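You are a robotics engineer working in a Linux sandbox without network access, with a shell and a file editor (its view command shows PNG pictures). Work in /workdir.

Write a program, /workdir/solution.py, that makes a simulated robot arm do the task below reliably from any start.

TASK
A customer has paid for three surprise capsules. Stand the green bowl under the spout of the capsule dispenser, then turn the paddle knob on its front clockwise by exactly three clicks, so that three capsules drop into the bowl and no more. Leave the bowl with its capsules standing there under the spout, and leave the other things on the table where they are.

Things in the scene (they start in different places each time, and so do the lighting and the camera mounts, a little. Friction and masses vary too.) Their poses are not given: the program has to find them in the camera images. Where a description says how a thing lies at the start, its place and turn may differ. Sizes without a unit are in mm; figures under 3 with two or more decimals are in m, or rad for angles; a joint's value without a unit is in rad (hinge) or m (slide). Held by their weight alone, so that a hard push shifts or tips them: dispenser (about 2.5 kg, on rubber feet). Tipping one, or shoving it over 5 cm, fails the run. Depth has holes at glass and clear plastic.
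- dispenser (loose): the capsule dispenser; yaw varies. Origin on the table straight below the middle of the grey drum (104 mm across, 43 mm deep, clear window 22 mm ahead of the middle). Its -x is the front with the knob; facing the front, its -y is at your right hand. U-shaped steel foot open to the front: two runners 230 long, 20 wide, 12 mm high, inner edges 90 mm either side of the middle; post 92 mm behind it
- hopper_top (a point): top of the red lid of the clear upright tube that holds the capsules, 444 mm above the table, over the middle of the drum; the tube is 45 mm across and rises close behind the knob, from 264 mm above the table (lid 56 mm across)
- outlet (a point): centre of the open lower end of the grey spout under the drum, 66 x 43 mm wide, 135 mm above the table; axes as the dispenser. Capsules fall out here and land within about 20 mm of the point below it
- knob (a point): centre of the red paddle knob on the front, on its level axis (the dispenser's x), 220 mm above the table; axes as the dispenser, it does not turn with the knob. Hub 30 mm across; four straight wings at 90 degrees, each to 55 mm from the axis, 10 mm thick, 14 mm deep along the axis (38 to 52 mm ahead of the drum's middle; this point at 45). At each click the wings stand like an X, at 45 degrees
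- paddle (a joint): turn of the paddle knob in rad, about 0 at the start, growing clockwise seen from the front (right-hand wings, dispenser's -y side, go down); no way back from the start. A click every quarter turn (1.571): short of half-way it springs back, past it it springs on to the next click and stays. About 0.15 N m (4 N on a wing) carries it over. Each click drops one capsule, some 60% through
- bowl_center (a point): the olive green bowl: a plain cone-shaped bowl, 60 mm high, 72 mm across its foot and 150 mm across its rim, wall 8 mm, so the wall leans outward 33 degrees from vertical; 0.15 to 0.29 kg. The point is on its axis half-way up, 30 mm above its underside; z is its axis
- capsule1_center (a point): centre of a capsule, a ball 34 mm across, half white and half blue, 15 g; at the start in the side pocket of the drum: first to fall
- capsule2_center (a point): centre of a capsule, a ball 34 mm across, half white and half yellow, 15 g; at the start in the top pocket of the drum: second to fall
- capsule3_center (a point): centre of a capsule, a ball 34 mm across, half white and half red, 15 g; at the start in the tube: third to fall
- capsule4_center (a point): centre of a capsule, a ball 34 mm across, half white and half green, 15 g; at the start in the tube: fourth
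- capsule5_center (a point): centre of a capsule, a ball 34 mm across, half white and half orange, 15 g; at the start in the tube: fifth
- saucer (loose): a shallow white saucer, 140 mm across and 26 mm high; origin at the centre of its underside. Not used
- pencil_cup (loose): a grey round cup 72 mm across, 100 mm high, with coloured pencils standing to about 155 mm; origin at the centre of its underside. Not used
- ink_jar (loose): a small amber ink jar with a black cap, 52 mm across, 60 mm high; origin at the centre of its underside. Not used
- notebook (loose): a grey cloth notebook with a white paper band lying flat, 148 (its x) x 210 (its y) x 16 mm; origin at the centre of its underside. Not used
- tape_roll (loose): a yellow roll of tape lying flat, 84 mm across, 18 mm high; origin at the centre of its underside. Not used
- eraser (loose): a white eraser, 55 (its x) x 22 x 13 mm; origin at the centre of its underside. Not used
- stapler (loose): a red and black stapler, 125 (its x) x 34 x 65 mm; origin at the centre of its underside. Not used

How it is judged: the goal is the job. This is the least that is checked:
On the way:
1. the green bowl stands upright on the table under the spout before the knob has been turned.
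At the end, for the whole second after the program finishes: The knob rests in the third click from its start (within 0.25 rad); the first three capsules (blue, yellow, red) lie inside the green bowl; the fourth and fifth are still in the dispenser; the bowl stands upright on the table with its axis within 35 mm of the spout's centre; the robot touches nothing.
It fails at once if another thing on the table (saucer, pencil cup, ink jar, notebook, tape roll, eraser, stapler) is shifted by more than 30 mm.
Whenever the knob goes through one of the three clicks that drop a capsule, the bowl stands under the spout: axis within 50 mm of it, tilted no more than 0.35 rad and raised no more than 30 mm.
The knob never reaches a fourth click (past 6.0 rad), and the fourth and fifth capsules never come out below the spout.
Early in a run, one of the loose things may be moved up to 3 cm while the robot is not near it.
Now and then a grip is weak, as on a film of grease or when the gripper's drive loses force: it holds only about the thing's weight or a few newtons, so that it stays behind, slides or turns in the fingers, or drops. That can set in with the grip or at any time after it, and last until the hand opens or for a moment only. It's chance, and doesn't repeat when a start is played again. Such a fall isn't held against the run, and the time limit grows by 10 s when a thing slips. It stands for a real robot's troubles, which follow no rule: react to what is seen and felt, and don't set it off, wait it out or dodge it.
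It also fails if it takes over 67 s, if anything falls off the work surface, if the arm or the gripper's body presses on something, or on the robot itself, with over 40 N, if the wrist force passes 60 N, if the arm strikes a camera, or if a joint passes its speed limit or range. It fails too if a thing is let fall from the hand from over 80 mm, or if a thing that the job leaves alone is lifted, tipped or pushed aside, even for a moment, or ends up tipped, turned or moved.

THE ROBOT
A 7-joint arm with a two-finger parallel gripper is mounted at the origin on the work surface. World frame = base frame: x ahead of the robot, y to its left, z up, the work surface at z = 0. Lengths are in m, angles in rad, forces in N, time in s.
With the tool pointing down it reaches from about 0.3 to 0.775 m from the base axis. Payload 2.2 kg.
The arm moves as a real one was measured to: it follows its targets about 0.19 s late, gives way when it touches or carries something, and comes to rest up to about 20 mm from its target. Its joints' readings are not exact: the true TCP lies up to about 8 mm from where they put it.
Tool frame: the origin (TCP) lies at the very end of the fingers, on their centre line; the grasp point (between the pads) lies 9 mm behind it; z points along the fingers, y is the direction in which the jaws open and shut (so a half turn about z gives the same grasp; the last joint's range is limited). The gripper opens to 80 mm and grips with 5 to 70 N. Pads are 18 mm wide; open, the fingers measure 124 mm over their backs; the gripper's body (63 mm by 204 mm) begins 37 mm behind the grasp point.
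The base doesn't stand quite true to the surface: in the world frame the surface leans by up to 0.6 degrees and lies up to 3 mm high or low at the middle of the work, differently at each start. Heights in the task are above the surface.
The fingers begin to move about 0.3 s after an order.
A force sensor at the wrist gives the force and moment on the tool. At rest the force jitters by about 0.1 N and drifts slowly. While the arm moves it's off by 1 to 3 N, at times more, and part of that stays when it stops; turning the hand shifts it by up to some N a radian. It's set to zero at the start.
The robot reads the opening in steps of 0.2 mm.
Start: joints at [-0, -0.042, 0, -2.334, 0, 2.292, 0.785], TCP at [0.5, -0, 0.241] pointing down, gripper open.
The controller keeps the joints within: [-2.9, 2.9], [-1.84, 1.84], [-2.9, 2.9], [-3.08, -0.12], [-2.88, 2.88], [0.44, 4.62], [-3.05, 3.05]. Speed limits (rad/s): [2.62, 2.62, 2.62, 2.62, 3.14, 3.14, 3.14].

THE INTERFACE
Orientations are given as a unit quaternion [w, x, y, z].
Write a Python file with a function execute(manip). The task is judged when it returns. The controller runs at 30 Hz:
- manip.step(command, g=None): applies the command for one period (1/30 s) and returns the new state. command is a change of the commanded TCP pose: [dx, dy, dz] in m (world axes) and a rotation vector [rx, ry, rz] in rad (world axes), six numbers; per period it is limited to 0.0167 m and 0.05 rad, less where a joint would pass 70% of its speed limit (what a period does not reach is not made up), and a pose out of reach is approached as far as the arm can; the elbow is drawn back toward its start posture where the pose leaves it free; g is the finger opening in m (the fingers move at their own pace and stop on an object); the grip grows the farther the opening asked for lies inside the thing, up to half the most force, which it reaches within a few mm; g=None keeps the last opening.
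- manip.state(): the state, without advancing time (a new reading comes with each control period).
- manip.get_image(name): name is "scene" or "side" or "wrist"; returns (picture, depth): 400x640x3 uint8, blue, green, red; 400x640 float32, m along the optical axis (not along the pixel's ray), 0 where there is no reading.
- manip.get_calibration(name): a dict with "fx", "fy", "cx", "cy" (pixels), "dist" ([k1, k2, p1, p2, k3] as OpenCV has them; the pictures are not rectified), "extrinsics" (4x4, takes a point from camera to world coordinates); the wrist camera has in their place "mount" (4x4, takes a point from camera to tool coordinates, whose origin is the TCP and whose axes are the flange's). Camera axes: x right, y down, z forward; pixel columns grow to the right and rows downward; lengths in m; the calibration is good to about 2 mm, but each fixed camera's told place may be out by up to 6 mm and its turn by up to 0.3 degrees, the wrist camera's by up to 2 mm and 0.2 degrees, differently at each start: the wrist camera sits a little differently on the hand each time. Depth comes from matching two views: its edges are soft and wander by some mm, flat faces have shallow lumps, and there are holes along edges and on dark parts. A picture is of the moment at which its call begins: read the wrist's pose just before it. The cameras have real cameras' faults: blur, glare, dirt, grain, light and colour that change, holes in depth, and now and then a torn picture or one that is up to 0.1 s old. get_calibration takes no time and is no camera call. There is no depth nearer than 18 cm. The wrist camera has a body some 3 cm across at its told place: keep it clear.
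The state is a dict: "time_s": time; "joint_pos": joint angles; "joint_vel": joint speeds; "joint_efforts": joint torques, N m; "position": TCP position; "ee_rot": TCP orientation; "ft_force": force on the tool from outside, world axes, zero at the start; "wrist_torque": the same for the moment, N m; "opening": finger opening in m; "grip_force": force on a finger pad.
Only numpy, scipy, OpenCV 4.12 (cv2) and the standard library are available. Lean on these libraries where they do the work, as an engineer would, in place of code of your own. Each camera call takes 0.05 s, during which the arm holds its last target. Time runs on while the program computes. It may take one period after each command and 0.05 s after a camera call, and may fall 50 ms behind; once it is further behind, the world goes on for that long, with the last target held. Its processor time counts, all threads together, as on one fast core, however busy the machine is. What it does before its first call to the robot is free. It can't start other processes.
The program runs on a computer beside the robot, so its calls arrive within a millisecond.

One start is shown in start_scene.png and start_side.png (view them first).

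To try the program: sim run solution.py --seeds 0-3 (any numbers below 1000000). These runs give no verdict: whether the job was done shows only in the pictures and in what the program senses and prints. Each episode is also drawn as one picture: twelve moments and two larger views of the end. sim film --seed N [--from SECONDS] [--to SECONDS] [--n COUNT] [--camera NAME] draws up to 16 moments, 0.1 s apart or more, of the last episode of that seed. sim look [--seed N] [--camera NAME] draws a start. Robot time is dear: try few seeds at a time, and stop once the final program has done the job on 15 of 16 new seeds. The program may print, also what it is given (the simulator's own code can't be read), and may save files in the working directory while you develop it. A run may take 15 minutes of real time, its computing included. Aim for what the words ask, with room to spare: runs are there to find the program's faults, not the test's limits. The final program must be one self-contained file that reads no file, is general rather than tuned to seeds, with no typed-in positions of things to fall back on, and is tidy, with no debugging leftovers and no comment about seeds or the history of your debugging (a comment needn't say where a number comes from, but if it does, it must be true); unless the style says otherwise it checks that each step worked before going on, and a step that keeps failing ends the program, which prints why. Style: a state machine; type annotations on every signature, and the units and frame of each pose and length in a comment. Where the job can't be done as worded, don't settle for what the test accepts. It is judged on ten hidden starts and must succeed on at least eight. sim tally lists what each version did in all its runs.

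View /workdir/start_scene.png

View /workdir/start_side.png

```bash
cd /workdir; ls -la; sim --help; sim run --help; sim look --help; sim film --help; python3 -V; nproc; python3 -c "import matplotlib; print(matplotlib.__version__)"
```

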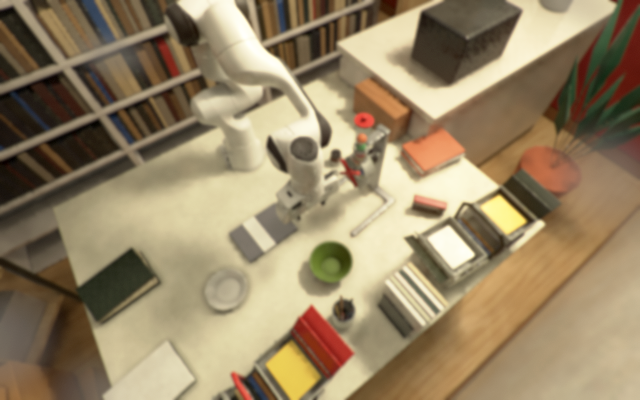

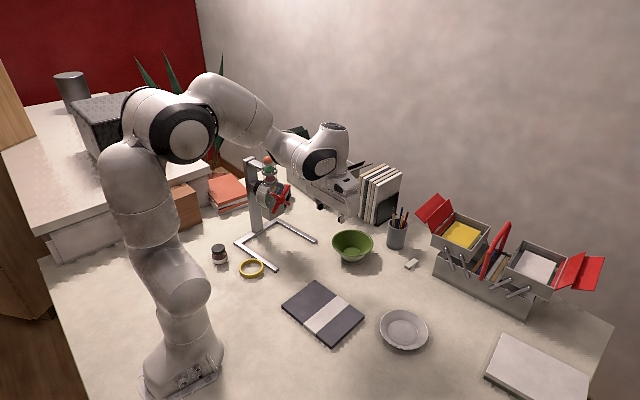

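```text
total 692
drwxr-xr-x  3 agent agent   4096 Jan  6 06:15 .
drwxr-xr-x 23 root  root    4096 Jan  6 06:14 ..
drwxr-xr-x  2 agent agent   4096 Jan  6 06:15 pics
-rw-r--r--  1 agent agent 337953 Jan  1  1970 start_scene.png
-rw-r--r--  1 agent agent 353766 Jan  1  1970 start_side.png
usage: sim [-h] {run,look,film,tally} ...

positional arguments:
  {run,look,film,tally}

options:
  -h, --help            show this help message and exit
usage: sim run [-h] [--seeds SEEDS] [--film] program

positional arguments:
  program

options:
  -h, --help     show this help message and exit
  --seeds SEEDS
  --film
usage: sim look [-h] [--seed SEED] [--camera CAMERA]

options:
  -h, --help       show this help message and exit
  --seed SEED
  --camera CAMERA
usage: sim film [-h] [--seed SEED] [--from START] [--to STOP] [--n N]
                [--camera CAMERA]

options:
  -h, --help       show this help message and exit
  --seed SEED
  --from START
  --to STOP
  --n N
  --camera CAMERA
Python 3.13.15
4
Traceback (most recent call last):
  File "<string>", line 1, in <module>
    import matplotlib; print(matplotlib.__version__)
    ^^^^^^^^^^^^^^^^^
ModuleNotFoundError: No module named 'matplotlib'
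```

```bash
cd /workdir; for s in 0 1 2 3 4 5 6 7; do sim look --seed $s --camera side; done; sim look --seed 0 --camera wrist; sim look --seed 1; ls pics; sim tally; python3 -c "import cv2, scipy; print(cv2.__version__, scipy.__version__)"
```

```text
picture: /workdir/pics/look_1.png
picture: /workdir/pics/look_2.png
picture: /workdir/pics/look_3.png
picture: /workdir/pics/look_4.png
picture: /workdir/pics/look_5.png
picture: /workdir/pics/look_6.png
picture: /workdir/pics/look_7.png
picture: /workdir/pics/look_8.png
picture: /workdir/pics/look_9.png
picture: /workdir/pics/look_10.png
look_1.png
look_10.png
look_2.png
look_3.png
look_4.png
look_5.png
look_6.png
look_7.png
look_8.png
look_9.png
no runs yet
4.12.0 1.16.1
```

```bash
cd /workdir; python3 -c "
import cv2,numpy as np
im=[cv2.imread(f'pics/look_{i}.png') for i in range(1,11)]
print([i.shape for i in im])
im=[cv2.resize(i,(640,400)) for i in im]
cv2.imwrite('m.png',np.vstack([np.hstack(im[0:3]),np.hstack(im[3:6]),np.hstack(im[6:9])]))"
```

View /workdir/m.png

```text
[(400, 640, 3), (400, 640, 3), (400, 640, 3), (400, 640, 3), (400, 640, 3), (400, 640, 3), (400, 640, 3), (400, 640, 3), (400, 640, 3), (400, 640, 3)]
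```

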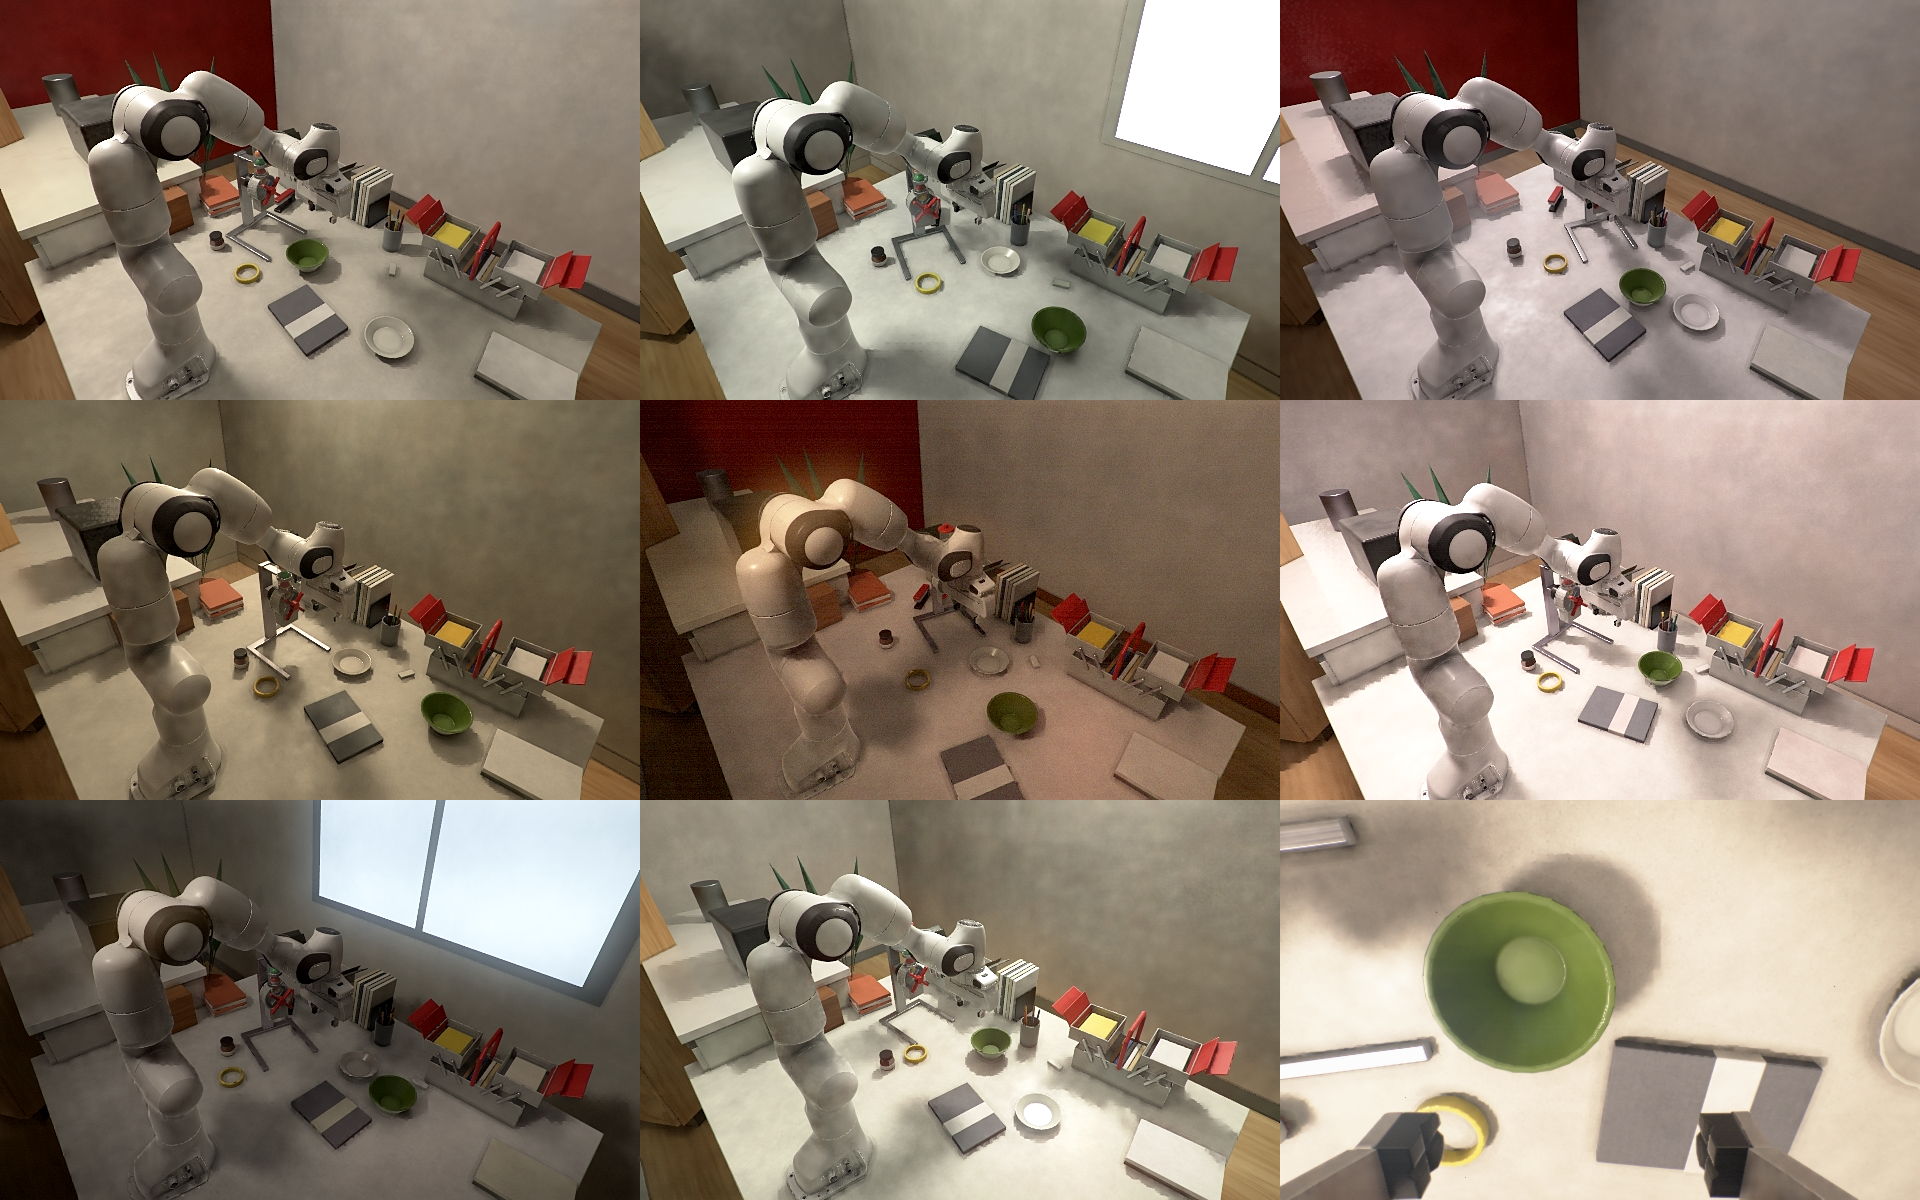

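```bash
mkdir -p /workdir/dev/data; cd /workdir; cat > dev/cap0.py <<'E'
import numpy as np, pickle, time, os
def execute(manip):
    out={}
    for n in ("scene","side","wrist"):
        s=manip.state()
        out[n]=(manip.get_image(n),manip.get_calibration(n),s)
    k=len([f for f in os.listdir('/workdir/dev/data') if f.startswith('s0_')])
    log=[]
    if k==0:
        for n in out: print(n,out[n][1])
        print(manip.state())
    if k<2:
      for cmd,N in (([0,0,.006,0,0,0],20),([0]*6,30),([0,-.008,0,0,0,0],20),([0]*6,30),([-.0003,0,0,0,0,0],30),([0]*6,15),([0,0,0,0,0,.04],20),([0]*6,25)):
        for i in range(N): log.append((cmd,manip.step(cmd)))
    out['log']=log
    pickle.dump(out,open(f'/workdir/dev/data/s0_{k}.pkl','wb'))
    print('saved',k)
E
time sim run dev/cap0.py --seeds 0-1
```

```text
seed 0: ran (7.78 s)
  peaks (forces smoothed over 0.04 s; joint_speed as a share of its limit): {'wrist_N': 1.83, 'joint_speed': 0.38}
  printed:
    scene {'fx': 334.0, 'fy': 334.0, 'cx': 324.92857142857144, 'cy': 200.92857142857142, 'dist': array([-0.0207,  0.    ,  0.    ,  0.    ,  0.    ]), 'extrinsics': array([[ 0.57695223,  0.70403589, -0.41407678,  0.94145404],
           [ 0.81675132, -0.49320869,  0.29943692, -0.26261277],
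           [ 0.00658807, -0.51095856, -0.8595801 ,  1.13675859],
           [ 0.        ,  0.        ,  0.        ,  1.        ]])}
    side {'fx': 360.09444444444443, 'fy': 359.6388888888889, 'cx': 323.3777777777778, 'cy': 199.73888888888888, 'dist': array([-0.0562 ,  0.06441,  0.0006 ,  0.00081, -0.02084]), 'extrinsics': array([[ 0.71716653, -0.37493406,  0.58744925, -0.14281639],
           [-0.69689344, -0.38996839,  0.60188386, -0.66151733],
           [ 0.00341988, -0.84104049, -0.54096137,  0.87928991],
           [ 0.        ,  0.        ,  0.        ,  1.        ]])}
    wrist {'fx': 363.55555555555554, 'fy': 365.12222222222226, 'cx': 319.5, 'cy': 199.5, 'dist': array([-0.05181,  0.055  ,  0.     ,  0.     ,  0.     ]), 'mount': array([[ 1.32522339e-03, -9.35833643e-01, -3.52439550e-01,
             7.59025629e-02],
           [ 9.99998883e-01,  1.48379897e-03, -1.79795617e-04,
             1.07187328e-02],
           [ 6.91208230e-04, -3.52438918e-01,  9.35834564e-01,
            -9.32378834e-02],
           [ 0.00000000e+00,  0.00000000e+00,  0.00000000e+00,
             1.00000000e+00]])}
    {'time_s': 0.15, 'joint_pos': array([-9.96950175e-05, -3.32725095e-02,  9.97028410e-05, -2.33350943e+00,
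            2.73452056e-07,  2.29248997e+00,  7.85399098e-01]), 'joint_vel': array([ 4.92987401e-05, -6.90991496e-05,  2.07409197e-04, -1.13541349e-03,
            6.23558901e-04,  1.06638613e-03,  4.40237482e-04]), 'joint_efforts': array([ -0.15272362, -28.11054443,  -0.18233908,  21.34455679,
             0.46377074,   2.47274139,  -0.06547586]), 'position': array([ 4.99513933e-01, -3.12023442e-07,  2.37284257e-01]), 'ee_rot': array([ 1.56003360e-06,  9.99992498e-01, -1.16635899e-06, -3.87346519e-03]), 'ft_force': array([-0.00186184,  0.0621135 , -0.06819882]), 'wrist_torque': array([2.36877217e-03, 4.70635986e-03, 5.36285366e-06]), 'grip_force': 0.0, 'opening': 0.080408}
    saved 0
seed 1: ran (7.78 s)
  peaks (forces smoothed over 0.04 s; joint_speed as a share of its limit): {'wrist_N': 1.84, 'joint_speed': 0.38}
  printed:
    scene {'fx': 334.0, 'fy': 334.0, 'cx': 324.92857142857144, 'cy': 200.92857142857142, 'dist': array([-0.0207,  0.    ,  0.    ,  0.    ,  0.    ]), 'extrinsics': array([[ 6.08480618e-01,  6.67215969e-01, -4.29620983e-01,
             9.53115864e-01],
           [ 7.93568258e-01, -5.11003682e-01,  3.30340213e-01,
            -2.77095234e-01],
           [ 8.70360967e-04, -5.41939192e-01, -8.40417250e-01,
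             1.09397847e+00],
           [ 0.00000000e+00,  0.00000000e+00,  0.00000000e+00,
             1.00000000e+00]])}
    side {'fx': 360.09444444444443, 'fy': 359.6388888888889, 'cx': 323.3777777777778, 'cy': 199.73888888888888, 'dist': array([-0.0562 ,  0.06441,  0.0006 ,  0.00081, -0.02084]), 'extrinsics': array([[ 0.70293674, -0.41435774,  0.57808961, -0.1359658 ],
           [-0.71071047, -0.37747984,  0.59363255, -0.64179195],
           [-0.02775907, -0.82814047, -0.55983283,  0.90055111],
           [ 0.        ,  0.        ,  0.        ,  1.        ]])}
    wrist {'fx': 363.55555555555554, 'fy': 365.12222222222226, 'cx': 319.5, 'cy': 199.5, 'dist': array([-0.05181,  0.055  ,  0.     ,  0.     ,  0.     ]), 'mount': array([[ 1.32522339e-03, -9.35833643e-01, -3.52439550e-01,
             7.59022865e-02],
           [ 9.99998883e-01,  1.48379897e-03, -1.79795617e-04,
             1.07206438e-02],
           [ 6.91208230e-04, -3.52438918e-01,  9.35834564e-01,
            -9.32371579e-02],
           [ 0.00000000e+00,  0.00000000e+00,  0.00000000e+00,
             1.00000000e+00]])}
    {'time_s': 0.15, 'joint_pos': array([-1.00738627e-04, -3.32516743e-02,  1.01474181e-04, -2.33350735e+00,
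           -1.23351553e-06,  2.29249110e+00,  7.85400628e-01]), 'joint_vel': array([ 0.00025435,  0.00057737, -0.00090711, -0.00049008,  0.00101254,
            0.00062903, -0.00043897]), 'joint_efforts': array([ 1.21495969e-02, -2.79415136e+01, -8.72176083e-03,  2.14434591e+01,
            4.74945131e-01,  2.49650044e+00, -6.55969966e-02]), 'position': array([ 4.99513048e-01, -1.14797212e-07,  2.37274836e-01]), 'ee_rot': array([ 2.15652472e-06,  9.99992464e-01, -1.06819330e-06, -3.88227860e-03]), 'ft_force': array([0.04665241, 0.00010546, 0.01203661]), 'wrist_torque': array([-0.00171095,  0.00739652, -0.00320296]), 'grip_force': 0.0, 'opening': 0.080408}
    saved 0
seed 0 drawn, picture: /workdir/pics/film_2_0.png
seed 1 drawn, picture: /workdir/pics/film_2_1.png
2 run

real	0m42.584s
user	0m0.070s
sys	0m0.043s
```

```bash
cd /workdir; ls -la dev/data . ; cat > dev/an0.py <<'E'
import pickle,numpy as np,cv2
from scipy.spatial.transform import Rotation as R
np.set_printoptions(precision=4,suppress=True,linewidth=200)
o=pickle.load(open('dev/data/s0_0.pkl','rb'))
c=np.array([.5,0,.241])
for i,(cmd,s) in enumerate(o['log']):
    c=c+cmd[:3]
    if i%3==0: print(round(s['time_s'],2),c,(s['position']-c)*1000,R.from_quat(s['ee_rot'],scalar_first=True).as_euler('xyz'),s['ft_force'],s['wrist_torque'])
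rows=[]
for n in ('scene','side','wrist'):
    im,d=o[n][0]
    rows.append(np.hstack([im,cv2.applyColorMap(np.clip(d/(0.6 if n=='wrist' else 2)*255,0,255).astype('u1'),cv2.COLORMAP_TURBO)]))
cv2.imwrite('m.png',np.vstack(rows))
E
python3 dev/an0.py
```

View /workdir/m.png

```text
.:
total 4088
drwxr-xr-x  4 agent agent    4096 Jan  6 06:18 .
drwxr-xr-x 23 root  root     4096 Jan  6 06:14 ..
drwxr-xr-x  3 agent agent    4096 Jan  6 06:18 dev
-rw-r--r--  1 agent agent 3471832 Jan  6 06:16 m.png
drwxr-xr-x  2 agent agent    4096 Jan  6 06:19 pics
-rw-r--r--  1 agent agent  337953 Jan  1  1970 start_scene.png
-rw-r--r--  1 agent agent  353766 Jan  1  1970 start_side.png

dev/data:
total 5364
drwxr-xr-x 2 agent agent    4096 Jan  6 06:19 .
drwxr-xr-x 3 agent agent    4096 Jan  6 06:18 ..
-rw-r--r-- 1 agent agent 5481821 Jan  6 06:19 s0_0.pkl
0.18 [0.5   0.    0.247] [-0.4876 -0.0007 -9.7258] [ 3.1416  0.0078 -0.    ] [0.0449 0.0552 0.0763] [ 0.0017 -0.0101  0.0079]
0.28 [0.5   0.    0.265] [ -0.3205  -0.0004 -27.5526] [ 3.1416  0.0074 -0.    ] [-0.2117  0.0492 -0.5313] [-0.0087  0.0584 -0.0044]
0.38 [0.5   0.    0.283] [  1.7445  -0.0007 -41.5545] [ 3.1416  0.0035 -0.    ] [-0.2804 -0.1417 -1.4506] [0.0001 0.0211 0.0122]
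0.48 [0.5   0.    0.301] [  3.7512  -0.0009 -47.9808] [ 3.1416  0.0047 -0.    ] [ 0.4799  0.6718 -0.8153] [-0.0058  0.0011  0.0061]
0.58 [0.5   0.    0.319] [  5.2983  -0.0007 -48.1108] [ 3.1416  0.0046 -0.    ] [ 0.5576  1.1372 -0.2827] [ 0.0079 -0.0002  0.0099]
0.68 [0.5   0.    0.337] [  5.7875  -0.0011 -45.5466] [ 3.1416  0.0025 -0.    ] [ 0.2257  0.4752 -0.6676] [-0.0015  0.0044 -0.0011]
0.78 [0.5   0.    0.355] [  5.3345  -0.0003 -42.9884] [ 3.1416 -0.     -0.    ] [ 0.1343  0.3374 -0.3115] [-0.003   0.0107  0.0133]
0.88 [0.5   0.    0.361] [  4.5254  -0.0008 -29.4932] [ 3.1416 -0.0019 -0.    ] [-0.2479  0.2967  0.0341] [-0.0144  0.0312 -0.0036]
0.98 [0.5   0.    0.361] [  4.2266   0.     -13.1682] [ 3.1416 -0.0064 -0.    ] [0.2848 0.0361 1.5306] [0.0026 0.0096 0.0134]
1.08 [0.5   0.    0.361] [ 4.0358 -0.0008 -5.5522] [ 3.1416 -0.0118 -0.    ] [-0.1563  0.1     1.2186] [-0.009   0.0245 -0.0056]
1.18 [0.5   0.    0.361] [ 3.8243 -0.0005 -4.8275] [ 3.1416 -0.0121 -0.    ] [ 0.3106  0.2361 -0.0085] [0.0048 0.0174 0.0134]
1.28 [0.5   0.    0.361] [ 3.6663  0.0008 -4.9353] [ 3.1416 -0.0113 -0.    ] [0.2366 0.2052 0.0428] [ 0.0035  0.0271 -0.0026]
1.38 [0.5   0.    0.361] [ 3.6242  0.0005 -4.9536] [ 3.1416 -0.0111 -0.    ] [0.2486 0.2332 0.1017] [ 0.0086  0.0274 -0.0004]
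1.48 [0.5   0.    0.361] [ 3.6162 -0.     -4.957 ] [ 3.1416 -0.011  -0.    ] [0.3413 0.0625 0.1217] [-0.0043  0.0256  0.0037]
1.58 [0.5   0.    0.361] [ 3.6127 -0.0011 -4.9587] [ 3.1416 -0.011  -0.    ] [0.1828 0.0766 0.1899] [-0.0031  0.0312 -0.0078]
1.68 [0.5   0.    0.361] [ 3.6116  0.0003 -4.9595] [ 3.1416 -0.011  -0.    ] [0.1958 0.0905 0.1437] [0.0091 0.0248 0.0031]
1.78 [0.5   0.    0.361] [ 3.6117 -0.0011 -4.9586] [ 3.1416 -0.011  -0.    ] [0.2573 0.135  0.0565] [-0.0016  0.0244  0.0075]
1.88 [ 0.5   -0.016  0.361] [ 3.612  16.0009 -4.9589] [ 3.1416 -0.011   0.    ] [0.1486 0.1566 0.129 ] [-0.0022  0.0301  0.0072]
1.98 [ 0.5   -0.04   0.361] [ 3.6057 37.7433 -4.9596] [-3.141  -0.011  -0.0032] [0.0499 2.0552 0.3335] [0.1806 0.02   0.0055]
2.08 [ 0.5   -0.064  0.361] [ 3.3794 48.663  -4.9958] [-3.14   -0.011  -0.0056] [ 0.7438  2.5179 -0.1313] [0.1659 0.0244 0.008 ]
2.18 [ 0.5   -0.088  0.361] [ 2.1459 49.0148 -5.3978] [-3.1384 -0.0104 -0.0077] [ 0.7031  1.301  -0.2878] [0.0505 0.0144 0.0041]
2.28 [ 0.5   -0.112  0.361] [ 0.1919 45.4624 -5.8783] [-3.1361 -0.0101 -0.0104] [0.6476 0.2987 0.6007] [-0.0266  0.0469  0.009 ]
2.38 [ 0.5   -0.136  0.361] [-1.356  42.8587 -5.9033] [-3.1346 -0.0112 -0.0125] [0.1368 0.2708 0.2668] [-0.0518  0.046   0.0129]
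2.48 [ 0.5   -0.16   0.361] [-2.1904 42.4516 -5.7025] [-3.1342 -0.0131 -0.0133] [ 0.4117  0.1117 -0.3188] [-0.0463  0.0492  0.0125]
2.58 [ 0.5   -0.16   0.361] [-2.4321 19.5542 -5.5402] [-3.1347 -0.0151 -0.0132] [ 0.2572 -0.0538 -0.008 ] [-0.1037  0.0397  0.0082]
2.68 [ 0.5   -0.16   0.361] [-2.272   2.8937 -6.0158] [-3.1362 -0.0154 -0.0158] [-0.0587 -2.0895  0.368 ] [-0.2134  0.0554 -0.006 ]
2.78 [ 0.5   -0.16   0.361] [-1.2121 -2.3525 -6.9662] [-3.1372 -0.0141 -0.0173] [-0.0609 -0.5146  0.2486] [-0.1132  0.0523  0.0017]
2.88 [ 0.5   -0.16   0.361] [ 0.1018 -1.5191 -7.5554] [-3.1378 -0.013  -0.015 ] [-0.1311  0.2195  0.0113] [-0.0206  0.0261 -0.0029]
2.98 [ 0.5   -0.16   0.361] [ 0.9327  0.3342 -7.5612] [-3.1383 -0.0129 -0.0112] [-0.3648  0.3257 -0.0629] [-0.0076  0.0382 -0.0022]
3.08 [ 0.5   -0.16   0.361] [ 1.4559  1.5884 -7.3517] [-3.1386 -0.0133 -0.0086] [0.0565 0.2471 0.0738] [-0.0071  0.0179  0.0141]
3.18 [ 0.5   -0.16   0.361] [ 1.6528  2.0083 -7.2276] [-3.139  -0.0134 -0.0078] [0.0866 0.4547 0.124 ] [-0.0049  0.043   0.0013]
3.28 [ 0.5   -0.16   0.361] [ 1.6117  1.8597 -7.1865] [-3.1394 -0.0134 -0.0081] [0.1187 0.346  0.0251] [-0.0139  0.0331  0.0165]
3.38 [ 0.5   -0.16   0.361] [ 1.5101  1.5653 -7.1594] [-3.1398 -0.0133 -0.0087] [-0.0066  0.1748 -0.0249] [-0.0161  0.0282  0.0032]
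3.48 [ 0.5   -0.16   0.361] [ 1.4413  1.3743 -7.1342] [-3.1402 -0.0132 -0.0091] [0.0622 0.3686 0.1175] [-0.0035  0.0348 -0.002 ]
3.58 [ 0.4991 -0.16    0.361 ] [ 2.3094  1.3089 -7.1104] [-3.1406 -0.0131 -0.0092] [-0.0198  0.3554 -0.083 ] [-0.0098  0.0402  0.0051]
3.68 [ 0.4982 -0.16    0.361 ] [ 3.1178  1.2597 -7.1142] [-3.1409 -0.0127 -0.0094] [ 0.1288  0.3887 -0.0057] [-0.0012  0.0372  0.0099]
3.78 [ 0.4973 -0.16    0.361 ] [ 3.8433  1.1061 -7.1416] [-3.1411 -0.0121 -0.0097] [ 0.0281  0.5263 -0.0832] [-0.0048  0.035   0.0153]
3.88 [ 0.4964 -0.16    0.361 ] [ 4.5271  0.8655 -7.1763] [-3.1412 -0.0115 -0.0103] [ 0.1105  0.4479 -0.1401] [-0.0037  0.0345  0.0118]
3.98 [ 0.4955 -0.16    0.361 ] [ 5.203   0.6006 -7.2111] [-3.1414 -0.0108 -0.0109] [-0.008   0.568  -0.0054] [0.0001 0.0343 0.0022]
4.08 [ 0.4946 -0.16    0.361 ] [ 5.8806  0.3503 -7.2476] [-3.1415 -0.0102 -0.0115] [-0.021   0.4843 -0.0694] [0.0069 0.0346 0.0022]
4.18 [ 0.4937 -0.16    0.361 ] [ 6.5624  0.116  -7.2876] [ 3.1416 -0.0095 -0.0121] [ 0.0515  0.3894 -0.0975] [-0.0008  0.0348  0.015 ]
4.28 [ 0.4928 -0.16    0.361 ] [ 7.2503 -0.1054 -7.3249] [ 3.1415 -0.0089 -0.0126] [-0.0056  0.4743 -0.2392] [-0.0029  0.0288  0.0122]
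4.38 [ 0.4919 -0.16    0.361 ] [ 7.9347 -0.3293 -7.3675] [ 3.1414 -0.0082 -0.0131] [-0.0452  0.5404 -0.1639] [-0.0157  0.0277 -0.0014]
4.48 [ 0.491 -0.16   0.361] [ 8.6198 -0.5556 -7.4085] [ 3.1413 -0.0076 -0.0137] [-0.106   0.3236 -0.1486] [-0.0041  0.047   0.0056]
4.58 [ 0.491 -0.16   0.361] [ 8.406  -0.785  -7.4481] [ 3.1412 -0.0069 -0.0141] [-0.0156  0.3049 -0.0938] [-0.0042  0.0288  0.0142]
4.68 [ 0.491 -0.16   0.361] [ 8.2714 -0.9824 -7.4627] [ 3.141  -0.0066 -0.0143] [-0.0554  0.3897 -0.2247] [-0.0064  0.0333  0.0007]
4.78 [ 0.491 -0.16   0.361] [ 8.2212 -1.0754 -7.4593] [ 3.1408 -0.0065 -0.0143] [-0.0499  0.3888 -0.2699] [ 0.0053  0.0253 -0.0088]
4.88 [ 0.491 -0.16   0.361] [ 8.2096 -1.0878 -7.449 ] [ 3.1405 -0.0064 -0.0142] [-0.1119  0.3005 -0.2545] [-0.0064  0.0265 -0.0013]
4.98 [ 0.491 -0.16   0.361] [ 8.2086 -1.0821 -7.4393] [ 3.1403 -0.0063 -0.0142] [-0.2077  0.0938 -0.1044] [0.0055 0.0346 0.0144]
5.08 [ 0.491 -0.16   0.361] [ 8.2038 -1.0696 -7.4321] [ 3.1401 -0.0062 -0.0115] [-0.2909  0.4873 -0.0017] [-0.0139  0.0454 -0.0473]
5.18 [ 0.491 -0.16   0.361] [ 8.1956 -1.0062 -7.4412] [ 3.1397 -0.006   0.0445] [0.0804 0.3246 0.4581] [-0.0026  0.0289 -0.0125]
5.28 [ 0.491 -0.16   0.361] [ 8.179  -1.056  -7.4412] [ 3.1391 -0.0058  0.1416] [-0.0476  0.0177 -0.3263] [-0.004   0.0255  0.0078]
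5.38 [ 0.491 -0.16   0.361] [ 8.1772 -1.0629 -7.4409] [ 3.1385 -0.0055  0.2535] [-0.0116 -0.0099 -0.4046] [-0.0099  0.0332  0.0109]
5.48 [ 0.491 -0.16   0.361] [ 8.1772 -1.0635 -7.4417] [ 3.1379 -0.0051  0.3706] [ 0.1971  0.5654 -0.0589] [-0.0215  0.034   0.0094]
5.58 [ 0.491 -0.16   0.361] [ 8.1772 -1.063  -7.4409] [ 3.1373 -0.0046  0.4895] [ 0.3955  0.4849 -0.0126] [-0.0183  0.0427  0.0103]
5.68 [ 0.491 -0.16   0.361] [ 8.1771 -1.0623 -7.4415] [ 3.1368 -0.0041  0.609 ] [ 0.3592  0.6849 -0.2816] [-0.0147  0.0274  0.02  ]
5.78 [ 0.491 -0.16   0.361] [ 8.1607 -1.1066 -7.4425] [ 3.1364 -0.0035  0.7149] [ 0.4867  0.4621 -0.2634] [-0.0213  0.0363  0.0465]
5.88 [ 0.491 -0.16   0.361] [ 8.1447 -1.1015 -7.4495] [ 3.1363 -0.0033  0.7605] [ 0.1152  0.561  -0.1441] [-0.0227  0.0375  0.0253]
5.98 [ 0.491 -0.16   0.361] [ 8.1223 -1.0975 -7.4578] [ 3.1364 -0.0031  0.7766] [-0.2784  0.497   0.0071] [-0.0156  0.0392  0.0143]
6.08 [ 0.491 -0.16   0.361] [ 8.111  -1.0918 -7.4631] [ 3.1364 -0.0031  0.7824] [0.2997 0.5436 0.1368] [-0.0208  0.0503  0.0066]
6.18 [ 0.491 -0.16   0.361] [ 8.1048 -1.093  -7.4658] [ 3.1364 -0.003   0.7845] [0.1088 0.5403 0.0756] [-0.0215  0.0453  0.005 ]
6.28 [ 0.491 -0.16   0.361] [ 8.1027 -1.0914 -7.4678] [ 3.1364 -0.003   0.7853] [ 0.0095  0.657  -0.1289] [-0.0188  0.0494  0.0102]
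6.38 [ 0.491 -0.16   0.361] [ 8.1031 -1.0914 -7.4663] [ 3.1364 -0.003   0.7856] [-0.0681  0.7106 -0.0548] [-0.0099  0.0525  0.018 ]
6.48 [ 0.491 -0.16   0.361] [ 8.1031 -1.0889 -7.4666] [ 3.1364 -0.003   0.7858] [ 0.0814  0.6744 -0.0325] [-0.0222  0.0403  0.0122]
```

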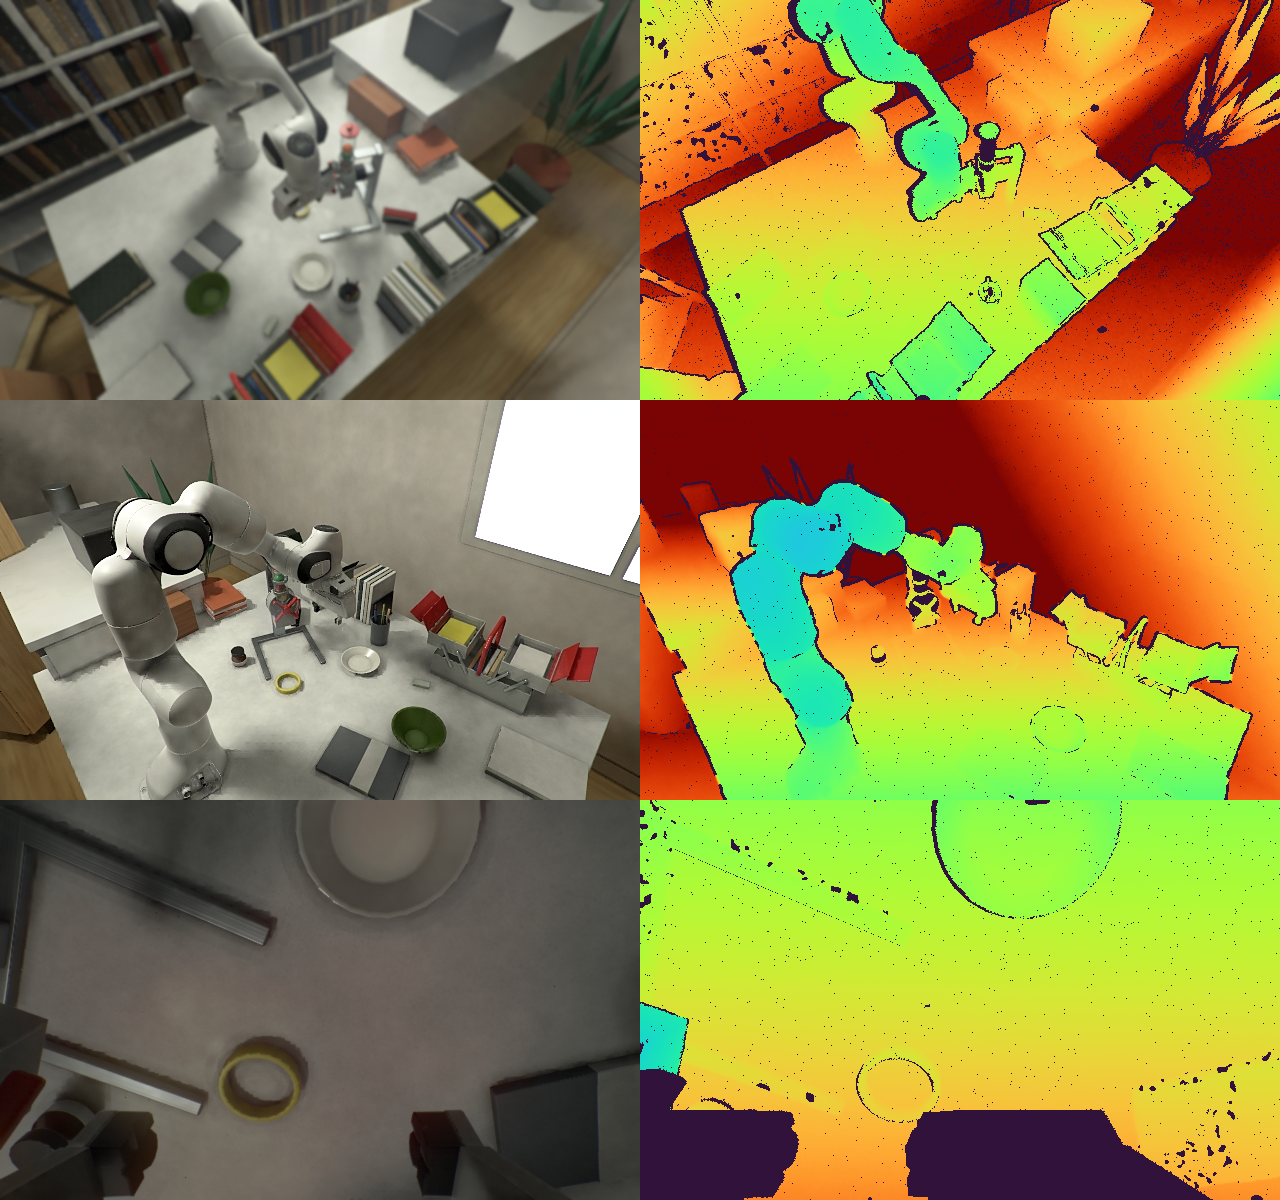

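```bash
cd /workdir; cat > dev/cap1.py <<'E'
import numpy as np, pickle
from scipy.spatial.transform import Rotation as R
def execute(manip):
    out=[]
    def snap():
        o={}
        for n in ("scene","side","wrist"):
            s=manip.state()
            o[n]=(manip.get_image(n),manip.get_calibration(n),s)
        out.append(o)
    snap()
    k=int(abs(out[0]['scene'][1]['extrinsics'][0,3])*1e6)%10000
    N=30
    w=np.diff((1-np.cos(np.linspace(0,np.pi,N+1)))/2)
    for a in w: manip.step(a*np.array([-.08,-.12,.13,0.75,0,0]))
    for i in range(14): manip.step([0]*6)
    snap()
    pickle.dump(out,open(f'/workdir/dev/data/s1_{k:04d}.pkl','wb'))
    print('saved',k)
E
time sim run dev/cap1.py --seeds 0-11 | grep -v -e peaks -e printed -e drawn | paste - -
```

```text
seed 0: ran (3.07 s)	    saved 1454
seed 1: ran (3.07 s)	    saved 3115
seed 2: ran (3.07 s)	    saved 8586
seed 3: ran (3.07 s)	    saved 8633
seed 4: ran (3.07 s)	    saved 3955
seed 5: ran (3.07 s)	    saved 7790
seed 6: ran (3.07 s)	    saved 955
seed 7: ran (3.07 s)	    saved 356
seed 8: ran (3.07 s)	    saved 8366
seed 9: ran (3.07 s)	    saved 6237
seed 10: ran (3.07 s)	    saved 2013
seed 11: ran (3.07 s)	    saved 1631
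12 run	

real	1m32.687s
user	0m0.066s
sys	0m0.033s
```

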